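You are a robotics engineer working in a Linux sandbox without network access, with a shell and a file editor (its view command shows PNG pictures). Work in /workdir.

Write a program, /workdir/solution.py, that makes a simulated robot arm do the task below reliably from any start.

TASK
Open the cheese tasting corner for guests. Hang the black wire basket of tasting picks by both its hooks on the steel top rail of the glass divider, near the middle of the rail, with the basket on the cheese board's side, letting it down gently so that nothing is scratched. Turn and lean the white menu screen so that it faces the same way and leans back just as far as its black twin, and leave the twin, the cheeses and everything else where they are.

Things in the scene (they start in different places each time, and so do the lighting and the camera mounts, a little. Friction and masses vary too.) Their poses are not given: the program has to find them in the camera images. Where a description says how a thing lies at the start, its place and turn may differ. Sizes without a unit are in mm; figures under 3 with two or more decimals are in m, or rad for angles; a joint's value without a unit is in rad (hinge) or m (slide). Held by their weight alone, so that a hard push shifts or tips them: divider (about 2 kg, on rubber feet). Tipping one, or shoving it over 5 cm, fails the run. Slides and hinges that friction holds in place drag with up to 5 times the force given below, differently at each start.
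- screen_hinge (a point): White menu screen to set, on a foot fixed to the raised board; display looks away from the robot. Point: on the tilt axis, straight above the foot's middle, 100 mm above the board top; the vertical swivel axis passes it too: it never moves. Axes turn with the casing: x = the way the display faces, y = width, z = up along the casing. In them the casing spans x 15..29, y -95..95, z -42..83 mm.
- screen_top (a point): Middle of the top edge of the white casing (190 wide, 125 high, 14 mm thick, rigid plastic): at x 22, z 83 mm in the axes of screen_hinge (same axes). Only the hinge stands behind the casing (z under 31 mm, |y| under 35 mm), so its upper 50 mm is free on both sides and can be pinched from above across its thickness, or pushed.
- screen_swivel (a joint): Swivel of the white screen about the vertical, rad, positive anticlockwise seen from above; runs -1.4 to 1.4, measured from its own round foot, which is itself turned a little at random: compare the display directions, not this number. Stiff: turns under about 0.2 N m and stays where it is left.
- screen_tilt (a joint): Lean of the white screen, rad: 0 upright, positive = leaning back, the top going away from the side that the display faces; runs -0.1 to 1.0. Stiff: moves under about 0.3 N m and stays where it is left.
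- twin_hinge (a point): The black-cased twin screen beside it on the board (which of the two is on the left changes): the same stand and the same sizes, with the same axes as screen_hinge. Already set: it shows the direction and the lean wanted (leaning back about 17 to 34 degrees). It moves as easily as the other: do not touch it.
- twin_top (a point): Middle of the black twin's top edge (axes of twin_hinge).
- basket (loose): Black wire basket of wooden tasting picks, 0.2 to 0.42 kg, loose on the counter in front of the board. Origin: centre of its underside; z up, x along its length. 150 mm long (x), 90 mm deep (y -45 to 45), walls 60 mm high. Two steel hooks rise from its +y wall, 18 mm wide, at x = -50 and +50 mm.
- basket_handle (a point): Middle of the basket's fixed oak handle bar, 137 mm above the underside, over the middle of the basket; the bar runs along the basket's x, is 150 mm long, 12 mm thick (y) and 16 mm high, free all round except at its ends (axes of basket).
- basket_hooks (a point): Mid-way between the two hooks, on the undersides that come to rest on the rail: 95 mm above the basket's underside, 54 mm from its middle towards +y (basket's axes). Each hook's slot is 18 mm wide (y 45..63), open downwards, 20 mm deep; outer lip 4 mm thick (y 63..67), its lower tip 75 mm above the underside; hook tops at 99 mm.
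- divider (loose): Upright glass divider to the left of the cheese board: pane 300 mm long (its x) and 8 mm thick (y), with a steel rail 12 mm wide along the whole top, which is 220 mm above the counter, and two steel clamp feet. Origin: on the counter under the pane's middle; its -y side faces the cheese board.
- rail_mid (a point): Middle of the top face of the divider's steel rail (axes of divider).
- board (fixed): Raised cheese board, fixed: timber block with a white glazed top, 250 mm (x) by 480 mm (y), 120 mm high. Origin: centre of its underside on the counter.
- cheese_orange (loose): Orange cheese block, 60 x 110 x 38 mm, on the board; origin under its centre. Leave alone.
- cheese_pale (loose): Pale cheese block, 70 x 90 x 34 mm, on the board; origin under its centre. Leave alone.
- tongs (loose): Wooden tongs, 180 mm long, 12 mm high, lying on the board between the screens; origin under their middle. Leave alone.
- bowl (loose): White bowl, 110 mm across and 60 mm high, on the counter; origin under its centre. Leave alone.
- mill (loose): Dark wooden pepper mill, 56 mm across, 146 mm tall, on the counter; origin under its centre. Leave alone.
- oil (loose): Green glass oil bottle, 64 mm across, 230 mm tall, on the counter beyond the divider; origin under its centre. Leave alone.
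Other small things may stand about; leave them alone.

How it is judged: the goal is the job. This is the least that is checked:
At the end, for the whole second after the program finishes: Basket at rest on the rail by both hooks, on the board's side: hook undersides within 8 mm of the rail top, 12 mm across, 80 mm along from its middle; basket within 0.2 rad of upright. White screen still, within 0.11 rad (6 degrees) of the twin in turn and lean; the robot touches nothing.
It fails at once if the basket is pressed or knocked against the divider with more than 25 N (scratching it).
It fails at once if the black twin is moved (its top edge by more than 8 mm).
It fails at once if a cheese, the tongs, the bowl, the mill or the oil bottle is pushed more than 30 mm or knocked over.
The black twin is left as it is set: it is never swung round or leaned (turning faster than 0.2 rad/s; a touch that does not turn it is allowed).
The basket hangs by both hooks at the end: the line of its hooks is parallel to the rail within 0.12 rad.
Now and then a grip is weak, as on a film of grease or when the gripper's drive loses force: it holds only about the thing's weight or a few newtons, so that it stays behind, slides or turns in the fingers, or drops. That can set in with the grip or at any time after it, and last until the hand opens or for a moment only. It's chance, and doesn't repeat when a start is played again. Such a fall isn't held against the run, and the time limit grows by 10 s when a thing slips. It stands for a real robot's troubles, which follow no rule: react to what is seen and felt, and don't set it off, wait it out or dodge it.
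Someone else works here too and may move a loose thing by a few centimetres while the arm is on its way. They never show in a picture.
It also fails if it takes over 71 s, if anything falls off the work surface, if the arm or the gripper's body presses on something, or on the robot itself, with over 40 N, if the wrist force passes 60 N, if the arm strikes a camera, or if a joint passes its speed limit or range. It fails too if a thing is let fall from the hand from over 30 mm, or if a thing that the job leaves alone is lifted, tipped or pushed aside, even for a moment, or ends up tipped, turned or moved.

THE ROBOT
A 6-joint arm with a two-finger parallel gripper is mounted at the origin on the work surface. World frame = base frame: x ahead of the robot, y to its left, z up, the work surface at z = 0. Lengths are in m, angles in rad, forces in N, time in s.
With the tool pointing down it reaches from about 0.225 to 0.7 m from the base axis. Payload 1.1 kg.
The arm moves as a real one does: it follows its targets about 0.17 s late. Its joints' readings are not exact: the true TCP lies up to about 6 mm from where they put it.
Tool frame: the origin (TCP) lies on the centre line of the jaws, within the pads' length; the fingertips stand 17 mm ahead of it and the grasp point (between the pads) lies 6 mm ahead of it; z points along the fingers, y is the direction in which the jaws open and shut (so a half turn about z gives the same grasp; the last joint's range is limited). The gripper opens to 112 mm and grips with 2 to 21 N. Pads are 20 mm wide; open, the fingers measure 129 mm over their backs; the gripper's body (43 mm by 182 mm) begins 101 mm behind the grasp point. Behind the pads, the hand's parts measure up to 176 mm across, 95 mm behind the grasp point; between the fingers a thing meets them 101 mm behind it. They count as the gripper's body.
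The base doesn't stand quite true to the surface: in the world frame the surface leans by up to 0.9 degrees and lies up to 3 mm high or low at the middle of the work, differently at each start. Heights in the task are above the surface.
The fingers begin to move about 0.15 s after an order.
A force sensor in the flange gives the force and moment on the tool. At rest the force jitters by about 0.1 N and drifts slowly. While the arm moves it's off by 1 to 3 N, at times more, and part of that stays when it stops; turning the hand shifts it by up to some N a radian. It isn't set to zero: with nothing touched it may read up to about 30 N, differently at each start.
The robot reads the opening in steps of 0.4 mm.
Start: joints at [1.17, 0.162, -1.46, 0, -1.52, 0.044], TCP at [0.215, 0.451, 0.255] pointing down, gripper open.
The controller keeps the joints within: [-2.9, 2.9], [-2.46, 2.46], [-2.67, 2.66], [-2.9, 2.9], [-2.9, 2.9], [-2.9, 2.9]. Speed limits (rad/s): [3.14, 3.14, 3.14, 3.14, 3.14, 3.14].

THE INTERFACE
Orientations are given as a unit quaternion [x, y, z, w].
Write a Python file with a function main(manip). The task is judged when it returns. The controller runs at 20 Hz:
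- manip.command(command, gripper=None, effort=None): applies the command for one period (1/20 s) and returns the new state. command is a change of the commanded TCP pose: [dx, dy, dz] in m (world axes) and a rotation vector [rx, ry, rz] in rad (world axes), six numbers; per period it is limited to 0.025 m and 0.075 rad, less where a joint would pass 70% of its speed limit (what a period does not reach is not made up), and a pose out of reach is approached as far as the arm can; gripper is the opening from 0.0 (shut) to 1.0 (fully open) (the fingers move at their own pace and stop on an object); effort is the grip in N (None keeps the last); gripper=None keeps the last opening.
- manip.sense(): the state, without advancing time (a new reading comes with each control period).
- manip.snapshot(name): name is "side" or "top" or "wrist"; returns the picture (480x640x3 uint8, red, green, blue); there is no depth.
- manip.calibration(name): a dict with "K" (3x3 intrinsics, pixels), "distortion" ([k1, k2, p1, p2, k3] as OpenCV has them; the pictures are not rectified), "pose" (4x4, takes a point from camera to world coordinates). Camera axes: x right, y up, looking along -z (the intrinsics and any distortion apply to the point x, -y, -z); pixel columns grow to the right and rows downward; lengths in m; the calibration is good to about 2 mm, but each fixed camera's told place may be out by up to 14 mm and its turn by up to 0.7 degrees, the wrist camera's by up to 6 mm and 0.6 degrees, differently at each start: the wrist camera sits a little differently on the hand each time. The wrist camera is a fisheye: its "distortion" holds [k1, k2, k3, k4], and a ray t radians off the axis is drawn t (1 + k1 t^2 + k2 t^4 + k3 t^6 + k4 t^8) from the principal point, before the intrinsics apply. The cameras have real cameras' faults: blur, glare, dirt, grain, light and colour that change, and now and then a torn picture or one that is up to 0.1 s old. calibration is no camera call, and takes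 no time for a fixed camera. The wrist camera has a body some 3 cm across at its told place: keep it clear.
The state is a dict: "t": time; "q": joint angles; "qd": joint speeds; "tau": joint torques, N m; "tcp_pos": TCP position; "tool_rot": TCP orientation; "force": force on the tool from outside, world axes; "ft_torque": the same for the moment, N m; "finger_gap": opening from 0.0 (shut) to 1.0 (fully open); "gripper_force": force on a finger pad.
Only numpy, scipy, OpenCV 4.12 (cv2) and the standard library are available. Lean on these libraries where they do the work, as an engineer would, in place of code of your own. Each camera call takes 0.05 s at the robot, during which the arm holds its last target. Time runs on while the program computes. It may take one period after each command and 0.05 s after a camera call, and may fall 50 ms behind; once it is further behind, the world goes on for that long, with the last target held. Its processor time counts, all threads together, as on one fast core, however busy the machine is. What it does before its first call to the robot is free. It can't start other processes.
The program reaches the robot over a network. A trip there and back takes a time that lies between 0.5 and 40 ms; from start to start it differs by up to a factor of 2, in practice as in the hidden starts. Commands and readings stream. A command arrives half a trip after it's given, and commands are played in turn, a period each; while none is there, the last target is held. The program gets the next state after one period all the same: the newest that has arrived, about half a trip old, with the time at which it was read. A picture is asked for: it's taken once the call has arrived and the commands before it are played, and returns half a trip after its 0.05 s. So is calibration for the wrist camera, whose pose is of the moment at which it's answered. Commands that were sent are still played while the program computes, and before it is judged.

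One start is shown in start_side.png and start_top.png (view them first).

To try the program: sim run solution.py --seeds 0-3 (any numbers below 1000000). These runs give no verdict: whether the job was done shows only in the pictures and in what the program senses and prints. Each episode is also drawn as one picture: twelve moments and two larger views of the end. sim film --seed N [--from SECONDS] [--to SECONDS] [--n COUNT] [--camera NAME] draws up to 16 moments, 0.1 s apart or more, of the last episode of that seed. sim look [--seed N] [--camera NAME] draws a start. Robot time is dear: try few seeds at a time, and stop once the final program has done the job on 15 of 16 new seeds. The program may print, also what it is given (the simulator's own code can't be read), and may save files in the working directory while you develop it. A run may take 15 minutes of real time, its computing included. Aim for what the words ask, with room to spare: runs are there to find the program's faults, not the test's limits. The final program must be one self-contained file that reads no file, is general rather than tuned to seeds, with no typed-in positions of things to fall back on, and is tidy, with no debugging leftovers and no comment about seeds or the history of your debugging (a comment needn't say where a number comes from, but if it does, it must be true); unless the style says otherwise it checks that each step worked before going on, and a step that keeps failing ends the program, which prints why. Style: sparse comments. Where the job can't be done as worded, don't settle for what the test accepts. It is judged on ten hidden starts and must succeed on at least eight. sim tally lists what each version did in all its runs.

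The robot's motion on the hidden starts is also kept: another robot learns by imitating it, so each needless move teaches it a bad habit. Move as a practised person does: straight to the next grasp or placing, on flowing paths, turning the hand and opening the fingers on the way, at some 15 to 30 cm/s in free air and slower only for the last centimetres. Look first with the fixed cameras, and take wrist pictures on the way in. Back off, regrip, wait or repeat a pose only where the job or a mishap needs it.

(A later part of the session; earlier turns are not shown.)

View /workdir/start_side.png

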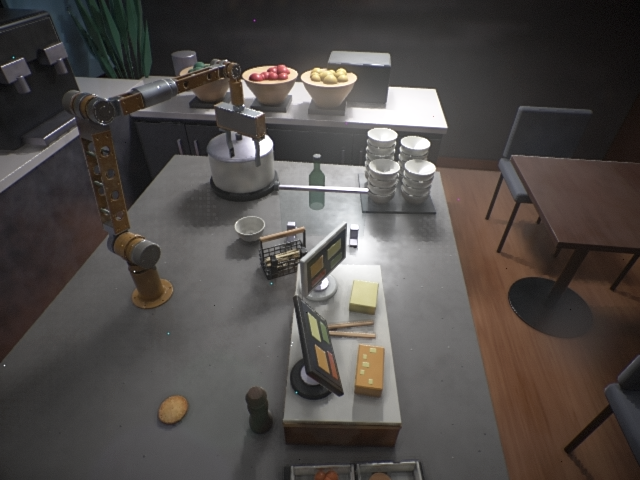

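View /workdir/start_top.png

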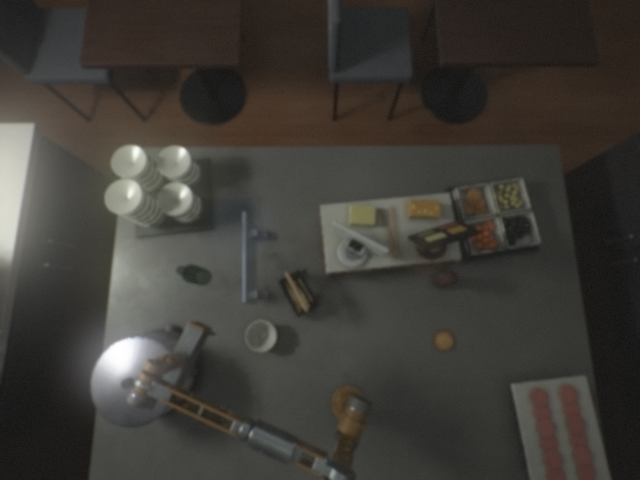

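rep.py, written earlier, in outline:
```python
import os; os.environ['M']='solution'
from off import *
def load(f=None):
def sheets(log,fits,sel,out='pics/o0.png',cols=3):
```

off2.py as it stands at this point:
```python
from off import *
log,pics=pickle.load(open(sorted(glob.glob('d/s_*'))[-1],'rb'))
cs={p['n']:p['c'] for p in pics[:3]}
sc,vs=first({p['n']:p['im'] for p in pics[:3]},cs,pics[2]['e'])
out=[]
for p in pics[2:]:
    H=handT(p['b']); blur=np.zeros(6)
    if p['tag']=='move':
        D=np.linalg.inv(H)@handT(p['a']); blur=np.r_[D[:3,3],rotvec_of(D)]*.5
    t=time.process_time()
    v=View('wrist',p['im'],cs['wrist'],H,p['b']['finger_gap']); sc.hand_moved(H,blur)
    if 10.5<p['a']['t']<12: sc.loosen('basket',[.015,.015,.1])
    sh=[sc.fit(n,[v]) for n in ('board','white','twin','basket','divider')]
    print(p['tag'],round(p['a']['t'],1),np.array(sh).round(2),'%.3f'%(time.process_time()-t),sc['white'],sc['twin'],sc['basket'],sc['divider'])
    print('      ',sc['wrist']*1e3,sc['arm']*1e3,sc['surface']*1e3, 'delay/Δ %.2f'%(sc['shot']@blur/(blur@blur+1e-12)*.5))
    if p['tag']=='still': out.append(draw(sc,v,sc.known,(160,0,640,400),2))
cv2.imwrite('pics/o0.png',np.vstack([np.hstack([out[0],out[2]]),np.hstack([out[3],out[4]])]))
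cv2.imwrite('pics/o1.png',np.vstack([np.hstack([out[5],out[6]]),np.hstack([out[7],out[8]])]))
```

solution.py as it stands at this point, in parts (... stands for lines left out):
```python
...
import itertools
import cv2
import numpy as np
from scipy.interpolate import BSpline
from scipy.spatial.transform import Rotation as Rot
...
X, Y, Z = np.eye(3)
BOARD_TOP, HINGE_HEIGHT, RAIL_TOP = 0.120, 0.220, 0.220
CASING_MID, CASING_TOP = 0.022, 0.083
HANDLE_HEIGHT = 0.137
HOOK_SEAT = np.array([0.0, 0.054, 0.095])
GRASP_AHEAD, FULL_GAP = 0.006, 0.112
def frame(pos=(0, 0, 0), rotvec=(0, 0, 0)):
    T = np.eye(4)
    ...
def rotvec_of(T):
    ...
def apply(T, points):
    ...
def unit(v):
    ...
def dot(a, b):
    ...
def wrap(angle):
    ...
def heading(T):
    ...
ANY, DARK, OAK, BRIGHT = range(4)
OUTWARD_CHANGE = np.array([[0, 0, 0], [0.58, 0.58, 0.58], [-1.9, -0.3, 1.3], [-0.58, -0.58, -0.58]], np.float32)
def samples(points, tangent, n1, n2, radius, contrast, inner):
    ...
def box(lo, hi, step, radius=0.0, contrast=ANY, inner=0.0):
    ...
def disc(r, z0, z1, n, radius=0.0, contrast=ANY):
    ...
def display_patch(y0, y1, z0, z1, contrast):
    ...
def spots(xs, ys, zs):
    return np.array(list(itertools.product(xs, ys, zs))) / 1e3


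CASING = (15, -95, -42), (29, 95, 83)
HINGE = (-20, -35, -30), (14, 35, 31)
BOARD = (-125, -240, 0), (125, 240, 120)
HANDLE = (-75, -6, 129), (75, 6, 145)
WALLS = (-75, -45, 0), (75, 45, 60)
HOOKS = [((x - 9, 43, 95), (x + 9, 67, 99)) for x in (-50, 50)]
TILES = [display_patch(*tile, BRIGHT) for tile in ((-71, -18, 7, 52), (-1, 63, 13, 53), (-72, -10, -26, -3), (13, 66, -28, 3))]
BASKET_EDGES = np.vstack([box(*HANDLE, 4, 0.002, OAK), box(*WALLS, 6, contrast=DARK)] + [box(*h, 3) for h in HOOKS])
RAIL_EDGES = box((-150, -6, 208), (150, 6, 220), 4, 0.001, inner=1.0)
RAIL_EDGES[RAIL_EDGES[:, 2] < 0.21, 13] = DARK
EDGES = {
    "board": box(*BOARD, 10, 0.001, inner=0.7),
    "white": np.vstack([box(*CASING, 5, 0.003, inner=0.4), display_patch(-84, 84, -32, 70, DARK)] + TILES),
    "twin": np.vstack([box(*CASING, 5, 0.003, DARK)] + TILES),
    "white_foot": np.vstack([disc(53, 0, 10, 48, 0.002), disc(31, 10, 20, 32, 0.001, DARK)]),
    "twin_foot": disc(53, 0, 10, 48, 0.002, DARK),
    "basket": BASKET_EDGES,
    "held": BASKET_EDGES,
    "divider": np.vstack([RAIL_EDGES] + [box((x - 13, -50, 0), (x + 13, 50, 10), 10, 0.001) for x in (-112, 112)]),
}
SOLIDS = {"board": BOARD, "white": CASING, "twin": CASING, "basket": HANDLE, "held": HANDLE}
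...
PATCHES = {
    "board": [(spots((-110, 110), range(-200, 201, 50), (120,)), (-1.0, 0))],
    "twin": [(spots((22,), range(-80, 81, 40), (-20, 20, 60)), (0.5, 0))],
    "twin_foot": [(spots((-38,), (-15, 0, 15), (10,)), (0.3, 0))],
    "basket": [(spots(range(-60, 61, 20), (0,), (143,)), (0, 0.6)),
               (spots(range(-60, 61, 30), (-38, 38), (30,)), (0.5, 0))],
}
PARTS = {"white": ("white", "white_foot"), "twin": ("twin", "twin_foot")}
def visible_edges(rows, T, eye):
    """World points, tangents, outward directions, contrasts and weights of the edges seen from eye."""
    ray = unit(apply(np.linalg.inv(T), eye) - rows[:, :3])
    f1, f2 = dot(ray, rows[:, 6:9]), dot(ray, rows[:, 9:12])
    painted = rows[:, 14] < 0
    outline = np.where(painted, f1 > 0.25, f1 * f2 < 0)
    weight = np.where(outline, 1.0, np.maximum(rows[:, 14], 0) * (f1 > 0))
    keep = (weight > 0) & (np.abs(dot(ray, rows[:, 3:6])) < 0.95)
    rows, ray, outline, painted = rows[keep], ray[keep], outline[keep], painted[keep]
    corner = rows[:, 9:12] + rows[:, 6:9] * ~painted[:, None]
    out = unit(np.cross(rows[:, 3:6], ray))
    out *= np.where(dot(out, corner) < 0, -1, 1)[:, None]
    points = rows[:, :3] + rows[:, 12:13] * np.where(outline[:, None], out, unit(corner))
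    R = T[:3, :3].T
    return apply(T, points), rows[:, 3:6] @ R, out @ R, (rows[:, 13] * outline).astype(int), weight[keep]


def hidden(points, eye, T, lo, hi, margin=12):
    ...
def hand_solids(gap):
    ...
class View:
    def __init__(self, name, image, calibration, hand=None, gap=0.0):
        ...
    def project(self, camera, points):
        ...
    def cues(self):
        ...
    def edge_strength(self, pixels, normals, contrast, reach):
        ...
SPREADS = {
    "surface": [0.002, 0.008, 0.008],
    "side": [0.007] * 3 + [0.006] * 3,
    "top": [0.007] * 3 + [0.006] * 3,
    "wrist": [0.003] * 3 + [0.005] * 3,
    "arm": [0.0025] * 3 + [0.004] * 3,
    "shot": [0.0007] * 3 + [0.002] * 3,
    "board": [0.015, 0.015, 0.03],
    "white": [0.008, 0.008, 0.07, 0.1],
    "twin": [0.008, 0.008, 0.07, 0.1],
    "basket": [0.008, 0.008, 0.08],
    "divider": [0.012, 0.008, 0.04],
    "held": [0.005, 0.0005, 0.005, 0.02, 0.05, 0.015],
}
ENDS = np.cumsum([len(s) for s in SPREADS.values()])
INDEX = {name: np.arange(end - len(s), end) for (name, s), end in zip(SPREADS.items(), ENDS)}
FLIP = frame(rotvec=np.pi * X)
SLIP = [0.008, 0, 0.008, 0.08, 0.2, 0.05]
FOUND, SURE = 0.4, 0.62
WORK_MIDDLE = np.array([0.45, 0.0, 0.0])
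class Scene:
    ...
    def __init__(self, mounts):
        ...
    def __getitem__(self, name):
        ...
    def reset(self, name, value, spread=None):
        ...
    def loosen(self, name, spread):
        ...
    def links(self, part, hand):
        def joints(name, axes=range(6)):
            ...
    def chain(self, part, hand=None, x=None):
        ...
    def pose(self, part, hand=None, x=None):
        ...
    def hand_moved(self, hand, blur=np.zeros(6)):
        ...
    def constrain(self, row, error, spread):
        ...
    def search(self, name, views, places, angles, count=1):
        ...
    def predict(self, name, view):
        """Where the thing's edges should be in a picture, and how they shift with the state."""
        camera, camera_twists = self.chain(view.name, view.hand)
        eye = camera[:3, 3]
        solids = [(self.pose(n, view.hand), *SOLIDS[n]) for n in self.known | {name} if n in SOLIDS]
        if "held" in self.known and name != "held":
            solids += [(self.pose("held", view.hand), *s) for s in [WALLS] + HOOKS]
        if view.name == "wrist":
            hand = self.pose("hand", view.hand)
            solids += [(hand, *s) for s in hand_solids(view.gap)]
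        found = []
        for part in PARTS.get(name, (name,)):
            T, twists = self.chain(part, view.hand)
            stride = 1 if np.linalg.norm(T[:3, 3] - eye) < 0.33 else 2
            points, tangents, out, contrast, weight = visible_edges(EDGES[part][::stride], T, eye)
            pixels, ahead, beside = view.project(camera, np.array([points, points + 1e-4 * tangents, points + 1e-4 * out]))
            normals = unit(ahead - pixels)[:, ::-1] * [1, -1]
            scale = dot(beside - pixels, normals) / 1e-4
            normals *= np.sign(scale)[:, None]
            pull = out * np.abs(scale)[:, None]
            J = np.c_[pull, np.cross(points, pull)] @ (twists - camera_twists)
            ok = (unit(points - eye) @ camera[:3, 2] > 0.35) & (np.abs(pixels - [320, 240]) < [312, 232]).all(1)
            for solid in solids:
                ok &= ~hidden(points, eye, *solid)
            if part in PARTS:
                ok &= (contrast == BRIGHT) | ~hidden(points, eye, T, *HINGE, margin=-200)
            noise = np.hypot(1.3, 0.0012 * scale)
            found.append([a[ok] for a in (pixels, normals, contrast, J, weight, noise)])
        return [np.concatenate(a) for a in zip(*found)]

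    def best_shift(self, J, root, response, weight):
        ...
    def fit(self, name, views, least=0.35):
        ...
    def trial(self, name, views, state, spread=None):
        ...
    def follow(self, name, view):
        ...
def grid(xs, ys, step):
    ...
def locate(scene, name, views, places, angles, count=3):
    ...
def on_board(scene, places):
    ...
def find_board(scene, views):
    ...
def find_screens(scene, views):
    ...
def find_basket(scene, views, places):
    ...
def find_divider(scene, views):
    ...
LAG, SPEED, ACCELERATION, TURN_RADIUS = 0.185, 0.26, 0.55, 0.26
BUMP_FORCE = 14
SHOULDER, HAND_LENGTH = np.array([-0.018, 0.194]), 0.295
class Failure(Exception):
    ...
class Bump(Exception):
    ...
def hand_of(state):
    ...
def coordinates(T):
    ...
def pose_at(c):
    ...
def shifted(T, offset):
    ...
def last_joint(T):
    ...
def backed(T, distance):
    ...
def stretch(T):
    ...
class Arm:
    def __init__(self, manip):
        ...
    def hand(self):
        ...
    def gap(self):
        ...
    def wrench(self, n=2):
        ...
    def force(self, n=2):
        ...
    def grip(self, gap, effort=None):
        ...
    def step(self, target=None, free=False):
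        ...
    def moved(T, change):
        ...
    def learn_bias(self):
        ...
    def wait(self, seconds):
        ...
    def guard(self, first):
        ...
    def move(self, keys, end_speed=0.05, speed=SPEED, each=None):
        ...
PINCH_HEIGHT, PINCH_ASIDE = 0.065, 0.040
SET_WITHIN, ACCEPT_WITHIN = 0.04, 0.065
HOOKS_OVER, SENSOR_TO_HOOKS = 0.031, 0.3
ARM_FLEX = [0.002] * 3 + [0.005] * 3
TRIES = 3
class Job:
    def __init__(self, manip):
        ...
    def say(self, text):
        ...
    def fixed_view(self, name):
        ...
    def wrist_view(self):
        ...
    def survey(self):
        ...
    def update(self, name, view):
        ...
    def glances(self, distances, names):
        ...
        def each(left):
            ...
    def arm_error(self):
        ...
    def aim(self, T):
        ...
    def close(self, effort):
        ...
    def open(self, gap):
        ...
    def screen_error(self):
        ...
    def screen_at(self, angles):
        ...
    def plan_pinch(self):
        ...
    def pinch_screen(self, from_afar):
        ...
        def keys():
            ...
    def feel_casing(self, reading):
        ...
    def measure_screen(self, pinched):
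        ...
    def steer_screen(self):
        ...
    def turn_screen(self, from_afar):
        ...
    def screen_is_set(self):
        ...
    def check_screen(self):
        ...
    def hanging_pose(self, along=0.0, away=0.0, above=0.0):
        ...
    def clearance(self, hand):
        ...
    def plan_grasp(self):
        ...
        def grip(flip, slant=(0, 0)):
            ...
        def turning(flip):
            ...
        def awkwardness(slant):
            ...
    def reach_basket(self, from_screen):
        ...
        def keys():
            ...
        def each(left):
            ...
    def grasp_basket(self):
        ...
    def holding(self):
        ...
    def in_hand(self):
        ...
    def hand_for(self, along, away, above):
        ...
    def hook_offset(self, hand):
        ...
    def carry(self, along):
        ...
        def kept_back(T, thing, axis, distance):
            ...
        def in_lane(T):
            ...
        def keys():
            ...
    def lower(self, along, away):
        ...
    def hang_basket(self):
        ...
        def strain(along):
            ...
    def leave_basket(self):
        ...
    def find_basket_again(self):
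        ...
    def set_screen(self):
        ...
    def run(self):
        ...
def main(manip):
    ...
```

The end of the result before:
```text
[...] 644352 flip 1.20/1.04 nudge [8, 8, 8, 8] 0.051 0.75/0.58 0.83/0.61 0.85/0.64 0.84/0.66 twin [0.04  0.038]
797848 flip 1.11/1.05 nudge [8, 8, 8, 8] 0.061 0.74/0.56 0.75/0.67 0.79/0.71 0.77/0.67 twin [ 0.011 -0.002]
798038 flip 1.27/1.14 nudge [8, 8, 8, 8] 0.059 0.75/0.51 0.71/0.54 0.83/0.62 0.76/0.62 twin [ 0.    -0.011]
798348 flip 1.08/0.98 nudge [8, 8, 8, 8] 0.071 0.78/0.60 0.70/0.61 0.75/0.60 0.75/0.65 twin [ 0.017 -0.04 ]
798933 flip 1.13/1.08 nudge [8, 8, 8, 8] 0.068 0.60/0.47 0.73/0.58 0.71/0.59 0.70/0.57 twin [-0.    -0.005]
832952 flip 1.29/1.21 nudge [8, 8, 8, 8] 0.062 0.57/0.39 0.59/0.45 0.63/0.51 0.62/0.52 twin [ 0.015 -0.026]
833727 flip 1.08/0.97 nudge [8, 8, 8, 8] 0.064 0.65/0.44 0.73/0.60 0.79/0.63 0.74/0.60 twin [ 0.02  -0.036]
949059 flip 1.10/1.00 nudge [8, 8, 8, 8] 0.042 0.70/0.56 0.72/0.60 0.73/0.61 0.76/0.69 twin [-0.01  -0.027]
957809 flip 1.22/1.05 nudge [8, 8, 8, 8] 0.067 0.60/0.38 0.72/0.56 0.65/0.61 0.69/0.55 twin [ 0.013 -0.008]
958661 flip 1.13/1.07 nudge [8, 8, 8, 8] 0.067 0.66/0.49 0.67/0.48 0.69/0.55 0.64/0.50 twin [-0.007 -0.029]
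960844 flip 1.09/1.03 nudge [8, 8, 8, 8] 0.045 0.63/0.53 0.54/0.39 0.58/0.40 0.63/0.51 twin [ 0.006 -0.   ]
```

```bash
cd /workdir; cat > tw.py <<'E'
from rep import *
rows=[]
for key in ('798348','833727','644352','442668'):
    log,fits=load(glob.glob('d/r_*%s.pkl'%key)[0]); cal={a[0]:r for n,a,r in log if n=='calibration'}; mounts=fits[0][7]
    def view(k,vs):
        i=max(j for j in range(k) if log[j][0]=='snapshot' and log[j][1][0]==vs[0]); return View(vs[0],log[i][2],cal[vs[0]],vs[1],vs[2])
    def cr(sc,v):
        p=sc.predict('twin',v)[0]
        if len(p)<5: return np.zeros((400,320,3),np.uint8)
        c=p.mean(0); r=max(np.abs(p-c).max()+8,30); z=200/r
        M=np.array([[z,0,160-z*c[0]],[0,z,200-z*c[1]]]); im=cv2.warpAffine(v.image[...,::-1],M,(320,400),flags=cv2.INTER_CUBIC); im=(255*np.clip(im/np.percentile(im,99),0,1)**.6).astype(np.uint8)
        for q in p: cv2.circle(im,tuple((M@np.r_[q,1]).round().astype(int)),1,(0,0,255),-1)
        cv2.putText(im,str(sc['twin'][2:]),(5,20),0,.6,(0,255,0),2); return im
    sc=Scene(mounts); vs=[view(fits[0][0],(n,None,0)) for n in('side','top')]
    find_board(sc,vs); find_screens(sc,vs); row=[cr(sc,v) for v in vs]
    for k,name,vv,share,x,hold,known,_ in fits:
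        if name=='twin' and vv[0][0]=='wrist' and len(row)<6:
            v=view(k,vv[0]); sc.hand_moved(v.hand); sc.reset('shot',x[INDEX['shot']],[.002]*3+[.004]*3); sc.fit('board',[v]); sc.loosen('twin',[.001,.001,.03,.03]); sc.fit('twin',[v]); row.append(cr(sc,v))
    rows.append(np.hstack((row+[row[0]*0]*3)[:6]))
cv2.imwrite('pics/o0.png',np.vstack(rows))
E
python3 tw.py
```

View /workdir/pics/o0.png

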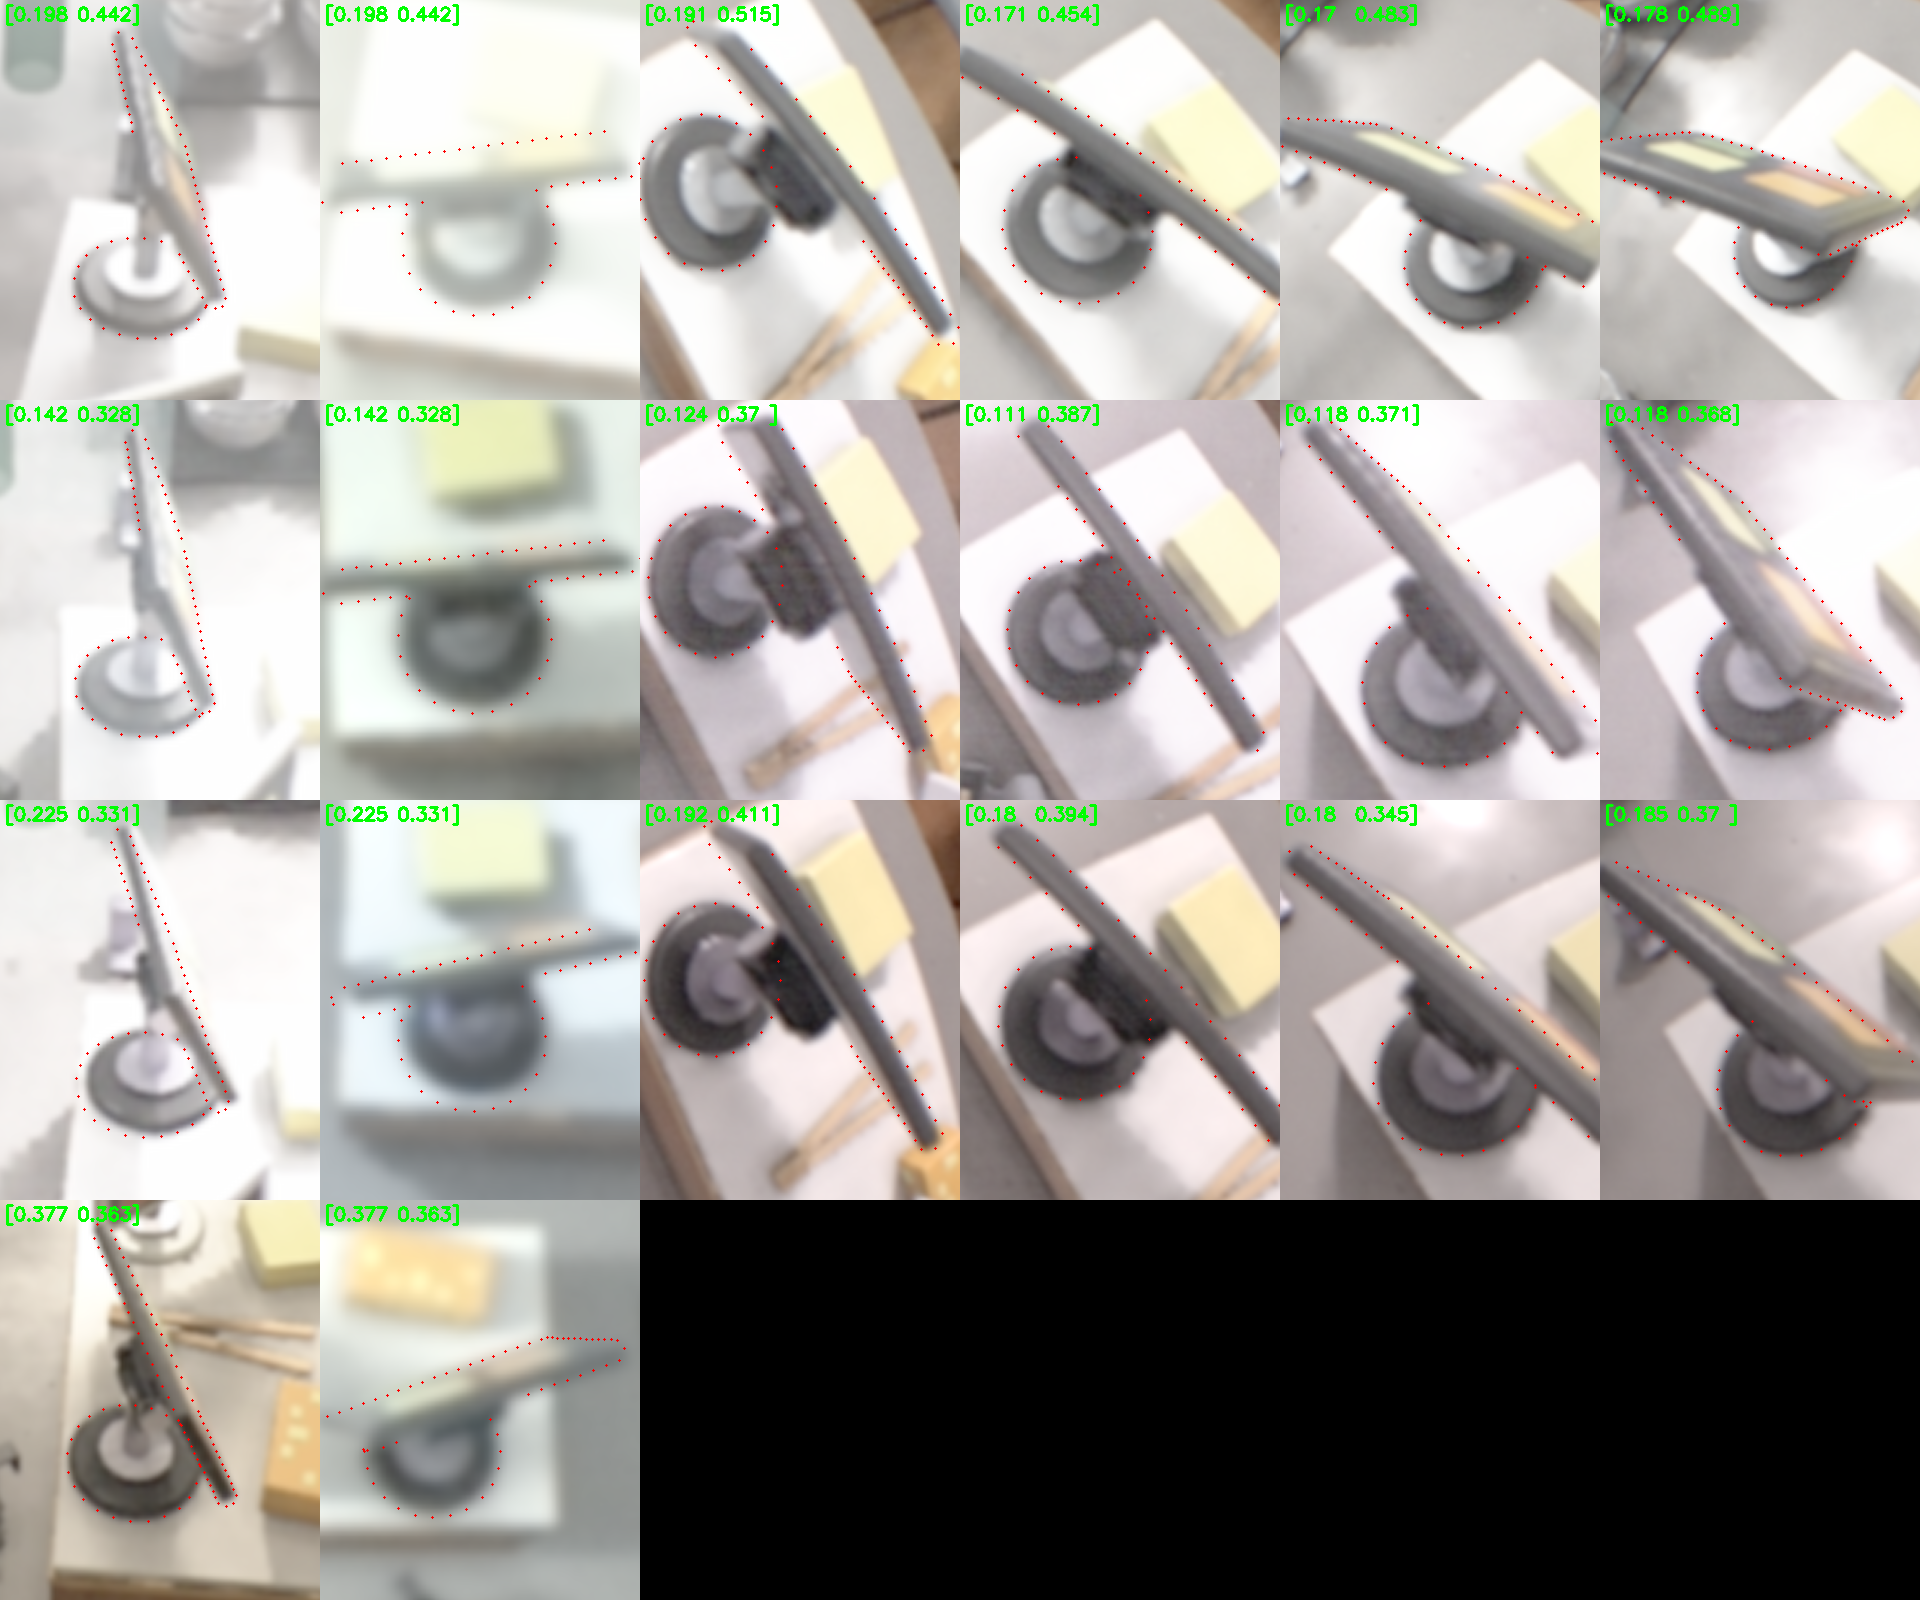

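```bash
cd /workdir; python3 - <<'E'
exec(open('ed.py').read())
rep('''    outline = np.where(painted, f1 > 0.25, f1 * f2 < 0)
    weight = np.where(outline, 1.0, np.maximum(rows[:, 14], 0) * (f1 > 0))
''','''    outline = np.where(painted, f1 > 0.14, f1 * f2 < 0)
    # A face seen at a grazing angle mirrors its surroundings, so its near edge shows better than its far one.
    faint = np.maximum(rows[:, 14], 0) * np.clip(1.5 - np.maximum(f1, f2) / 0.25, 0, 0.85)
    weight = np.where(outline, 1 - faint, np.maximum(rows[:, 14], 0) * (f1 > 0))
''')
rep("box(*CASING, 5, 0.003, DARK)","box(*CASING, 5, 0.003, DARK, inner=1.0)")
rep("box(*CASING, 5, 0.003, inner=0.4)","box(*CASING, 5, 0.003, inner=0.5)")
rep('''(rows[:, 13] * outline).astype(int), weight[keep]''','''(rows[:, 13] * outline).astype(int), weight[keep]''')
rep("noise = np.hypot(1.3, 0.0012 * scale)",'noise = np.hypot(1.8 if view.name == "top" else 1.3, 0.0012 * scale)')
save()
E
cat > tw2.py <<'E'
from rep import *
from multiprocessing import Pool
def one(f):
    log,fits=load(f); cal={a[0]:r for n,a,r in log if n=='calibration'}; mounts=fits[0][7]
    def view(k,vs):
        i=max(j for j in range(k) if log[j][0]=='snapshot' and log[j][1][0]==vs[0]); return i,View(vs[0],log[i][2],cal[vs[0]],vs[1],vs[2])
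    sc=Scene(mounts); vs=[view(fits[0][0],(n,None,0))[1] for n in('side','top')]
    find_board(sc,vs); s=find_screens(sc,vs); t0=sc['twin'].copy(); done=set(); per=[]; n=0; t4=None
    for k,name,vv,share,x,hold,known,_ in fits:
        if vv[0][0]!='wrist': continue
        i,v=view(k,vv[0])
        if i in done: continue
        done.add(i); n+=1
        last=[g for g in fits if g[2][0][0]=='wrist' and g[2][0][1] is v.hand or (g[2][0][0]=='wrist' and np.array_equal(g[2][0][1],v.hand))][-1][4]
        sc.hand_moved(v.hand); sc.reset('shot',last[INDEX['shot']],[.0015]*3+[.003]*3); sc.fit('board',[v])
        if n>4: sc.x[INDEX['white'][2:]]=last[INDEX['white'][2:]]; sc.loosen('white',[0,0,.01,.01])
        sc.fit('white',[v])
        X0,P0=sc.x.copy(),sc.P.copy(); sc.loosen('twin',[0,0,.04,.05]); sh=sc.fit('twin',[v]); sd=np.sqrt(np.diag(sc.P)[INDEX['twin'][3]])
        if sh>.4 and sd<.02: per.append(sc['twin'][2:].copy())
        sc.x,sc.P=X0,P0; sc.fit('twin',[v])
        if n==4: t4=sc['twin'][2:].copy()
    per=np.array(per).reshape(-1,2); m=np.median(per,0) if len(per) else t0[2:]*np.nan
    return '%s %s %.2f median %s survey-m %s approach-m %s all-m %s per %s'%(f[-10:-4],'L' if t0[1]>sc['white'][1] else 'R',s,m,t0[2:]-m,t4-m,sc['twin'][2:]-m,(per[:,1]-m[1]).round(2))
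if __name__=='__main__':
    for r in Pool(4).map(one,sorted(glob.glob('d/r_*'))[int(sys.argv[1]):]): print(r)
E
OPENBLAS_NUM_THREADS=1 python3 tw2.py 0; python3 tw.py
```

View /workdir/pics/o0.png

```text
442668 R 0.86 median [0.359 0.404] survey-m [-0.003 -0.006] approach-m [-0.005 -0.011] all-m [-0.011 -0.004] per [-0.01  0.01]
637593 R 0.72 median [-0.21   0.542] survey-m [-0.003 -0.028] approach-m [-0.004 -0.026] all-m [-0.003 -0.013] per [-0.01  0.    0.  ]
639782 R 0.79 median [0.059 0.593] survey-m [ 0.003 -0.023] approach-m [ 0.001 -0.024] all-m [-0.001 -0.022] per [0.]
641693 R 0.80 median [0.036 0.575] survey-m [ 0.006 -0.013] approach-m [ 0.007 -0.019] all-m [-0.    -0.003] per [-0.01 -0.   -0.    0.    0.01  0.  ]
644352 L 0.87 median [0.174 0.43 ] survey-m [ 0.022 -0.002] approach-m [ 0.008 -0.004] all-m [ 0.008 -0.002] per [ 0.   -0.02 -0.01 -0.01 -0.    0.03 -0.01  0.01  0.01  0.03  0.04]
797848 R 0.75 median [0.056 0.442] survey-m [0.012 0.009] approach-m [0.006 0.014] all-m [-0.003  0.009] per [-0.01  0.03  0.02 -0.    0.  ]
798038 R 0.74 median [0.225 0.358] survey-m [-0.003 -0.005] approach-m [-0.003 -0.   ] all-m [-0.004  0.003] per [-0.  0.]
798348 L 0.73 median [0.172 0.489] survey-m [ 0.054 -0.051] approach-m [ 0.026 -0.018] all-m [-0.     0.001] per [ 0.02 -0.02 -0.01 -0.01 -0.01  0.01  0.    0.01  0.02  0.    0.01 -0.   -0.01  0.   -0.  ]
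798933 R 0.87 median [0.084 0.452] survey-m [ 0.022 -0.017] approach-m [ 0.022 -0.017] all-m [ 0.01  -0.012] per [ 0.   -0.01  0.02]
832952 L 0.90 median [0.273 0.429] survey-m [ 0.018 -0.009] approach-m [ 0.008 -0.004] all-m [ 0.004 -0.001] per [ 0.   -0.01 -0.   -0.01 -0.01  0.01  0.    0.02  0.    0.07 -0.03]
833727 L 0.80 median [0.119 0.382] survey-m [ 0.017 -0.012] approach-m [-0.001 -0.001] all-m [0.    0.002] per [ 0.   -0.   -0.03 -0.01  0.   -0.01  0.03  0.01  0.    0.01 -0.01 -0.01]
949059 L 0.81 median [0.159 0.362] survey-m [ 0.024 -0.019] approach-m [0.01  0.005] all-m [0.008 0.016] per [ 0.02  0.   -0.01 -0.01  0.01 -0.05 -0.05 -0.03 -0.02  0.03  0.02  0.    0.02]
957809 L 0.85 median [0.229 0.527] survey-m [0.028 0.002] approach-m [0.004 0.003] all-m [0.001 0.004] per [-0.   -0.    0.   -0.   -0.    0.   -0.   -0.    0.02  0.    0.01  0.02]
958661 L 0.91 median [0.195 0.43 ] survey-m [ 0.025 -0.015] approach-m [0.014 0.002] all-m [0.01 0.  ] per [ 0.01 -0.02  0.02  0.    0.02 -0.02 -0.02 -0.    0.01  0.02  0.   -0.   -0.   -0.01 -0.    0.  ]
960844 R 0.79 median [-0.031  0.459] survey-m [ 0.013 -0.01 ] approach-m [ 0.011 -0.011] all-m [-0.    -0.009] per [-0.03  0.    0.    0.01 -0.01]
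```

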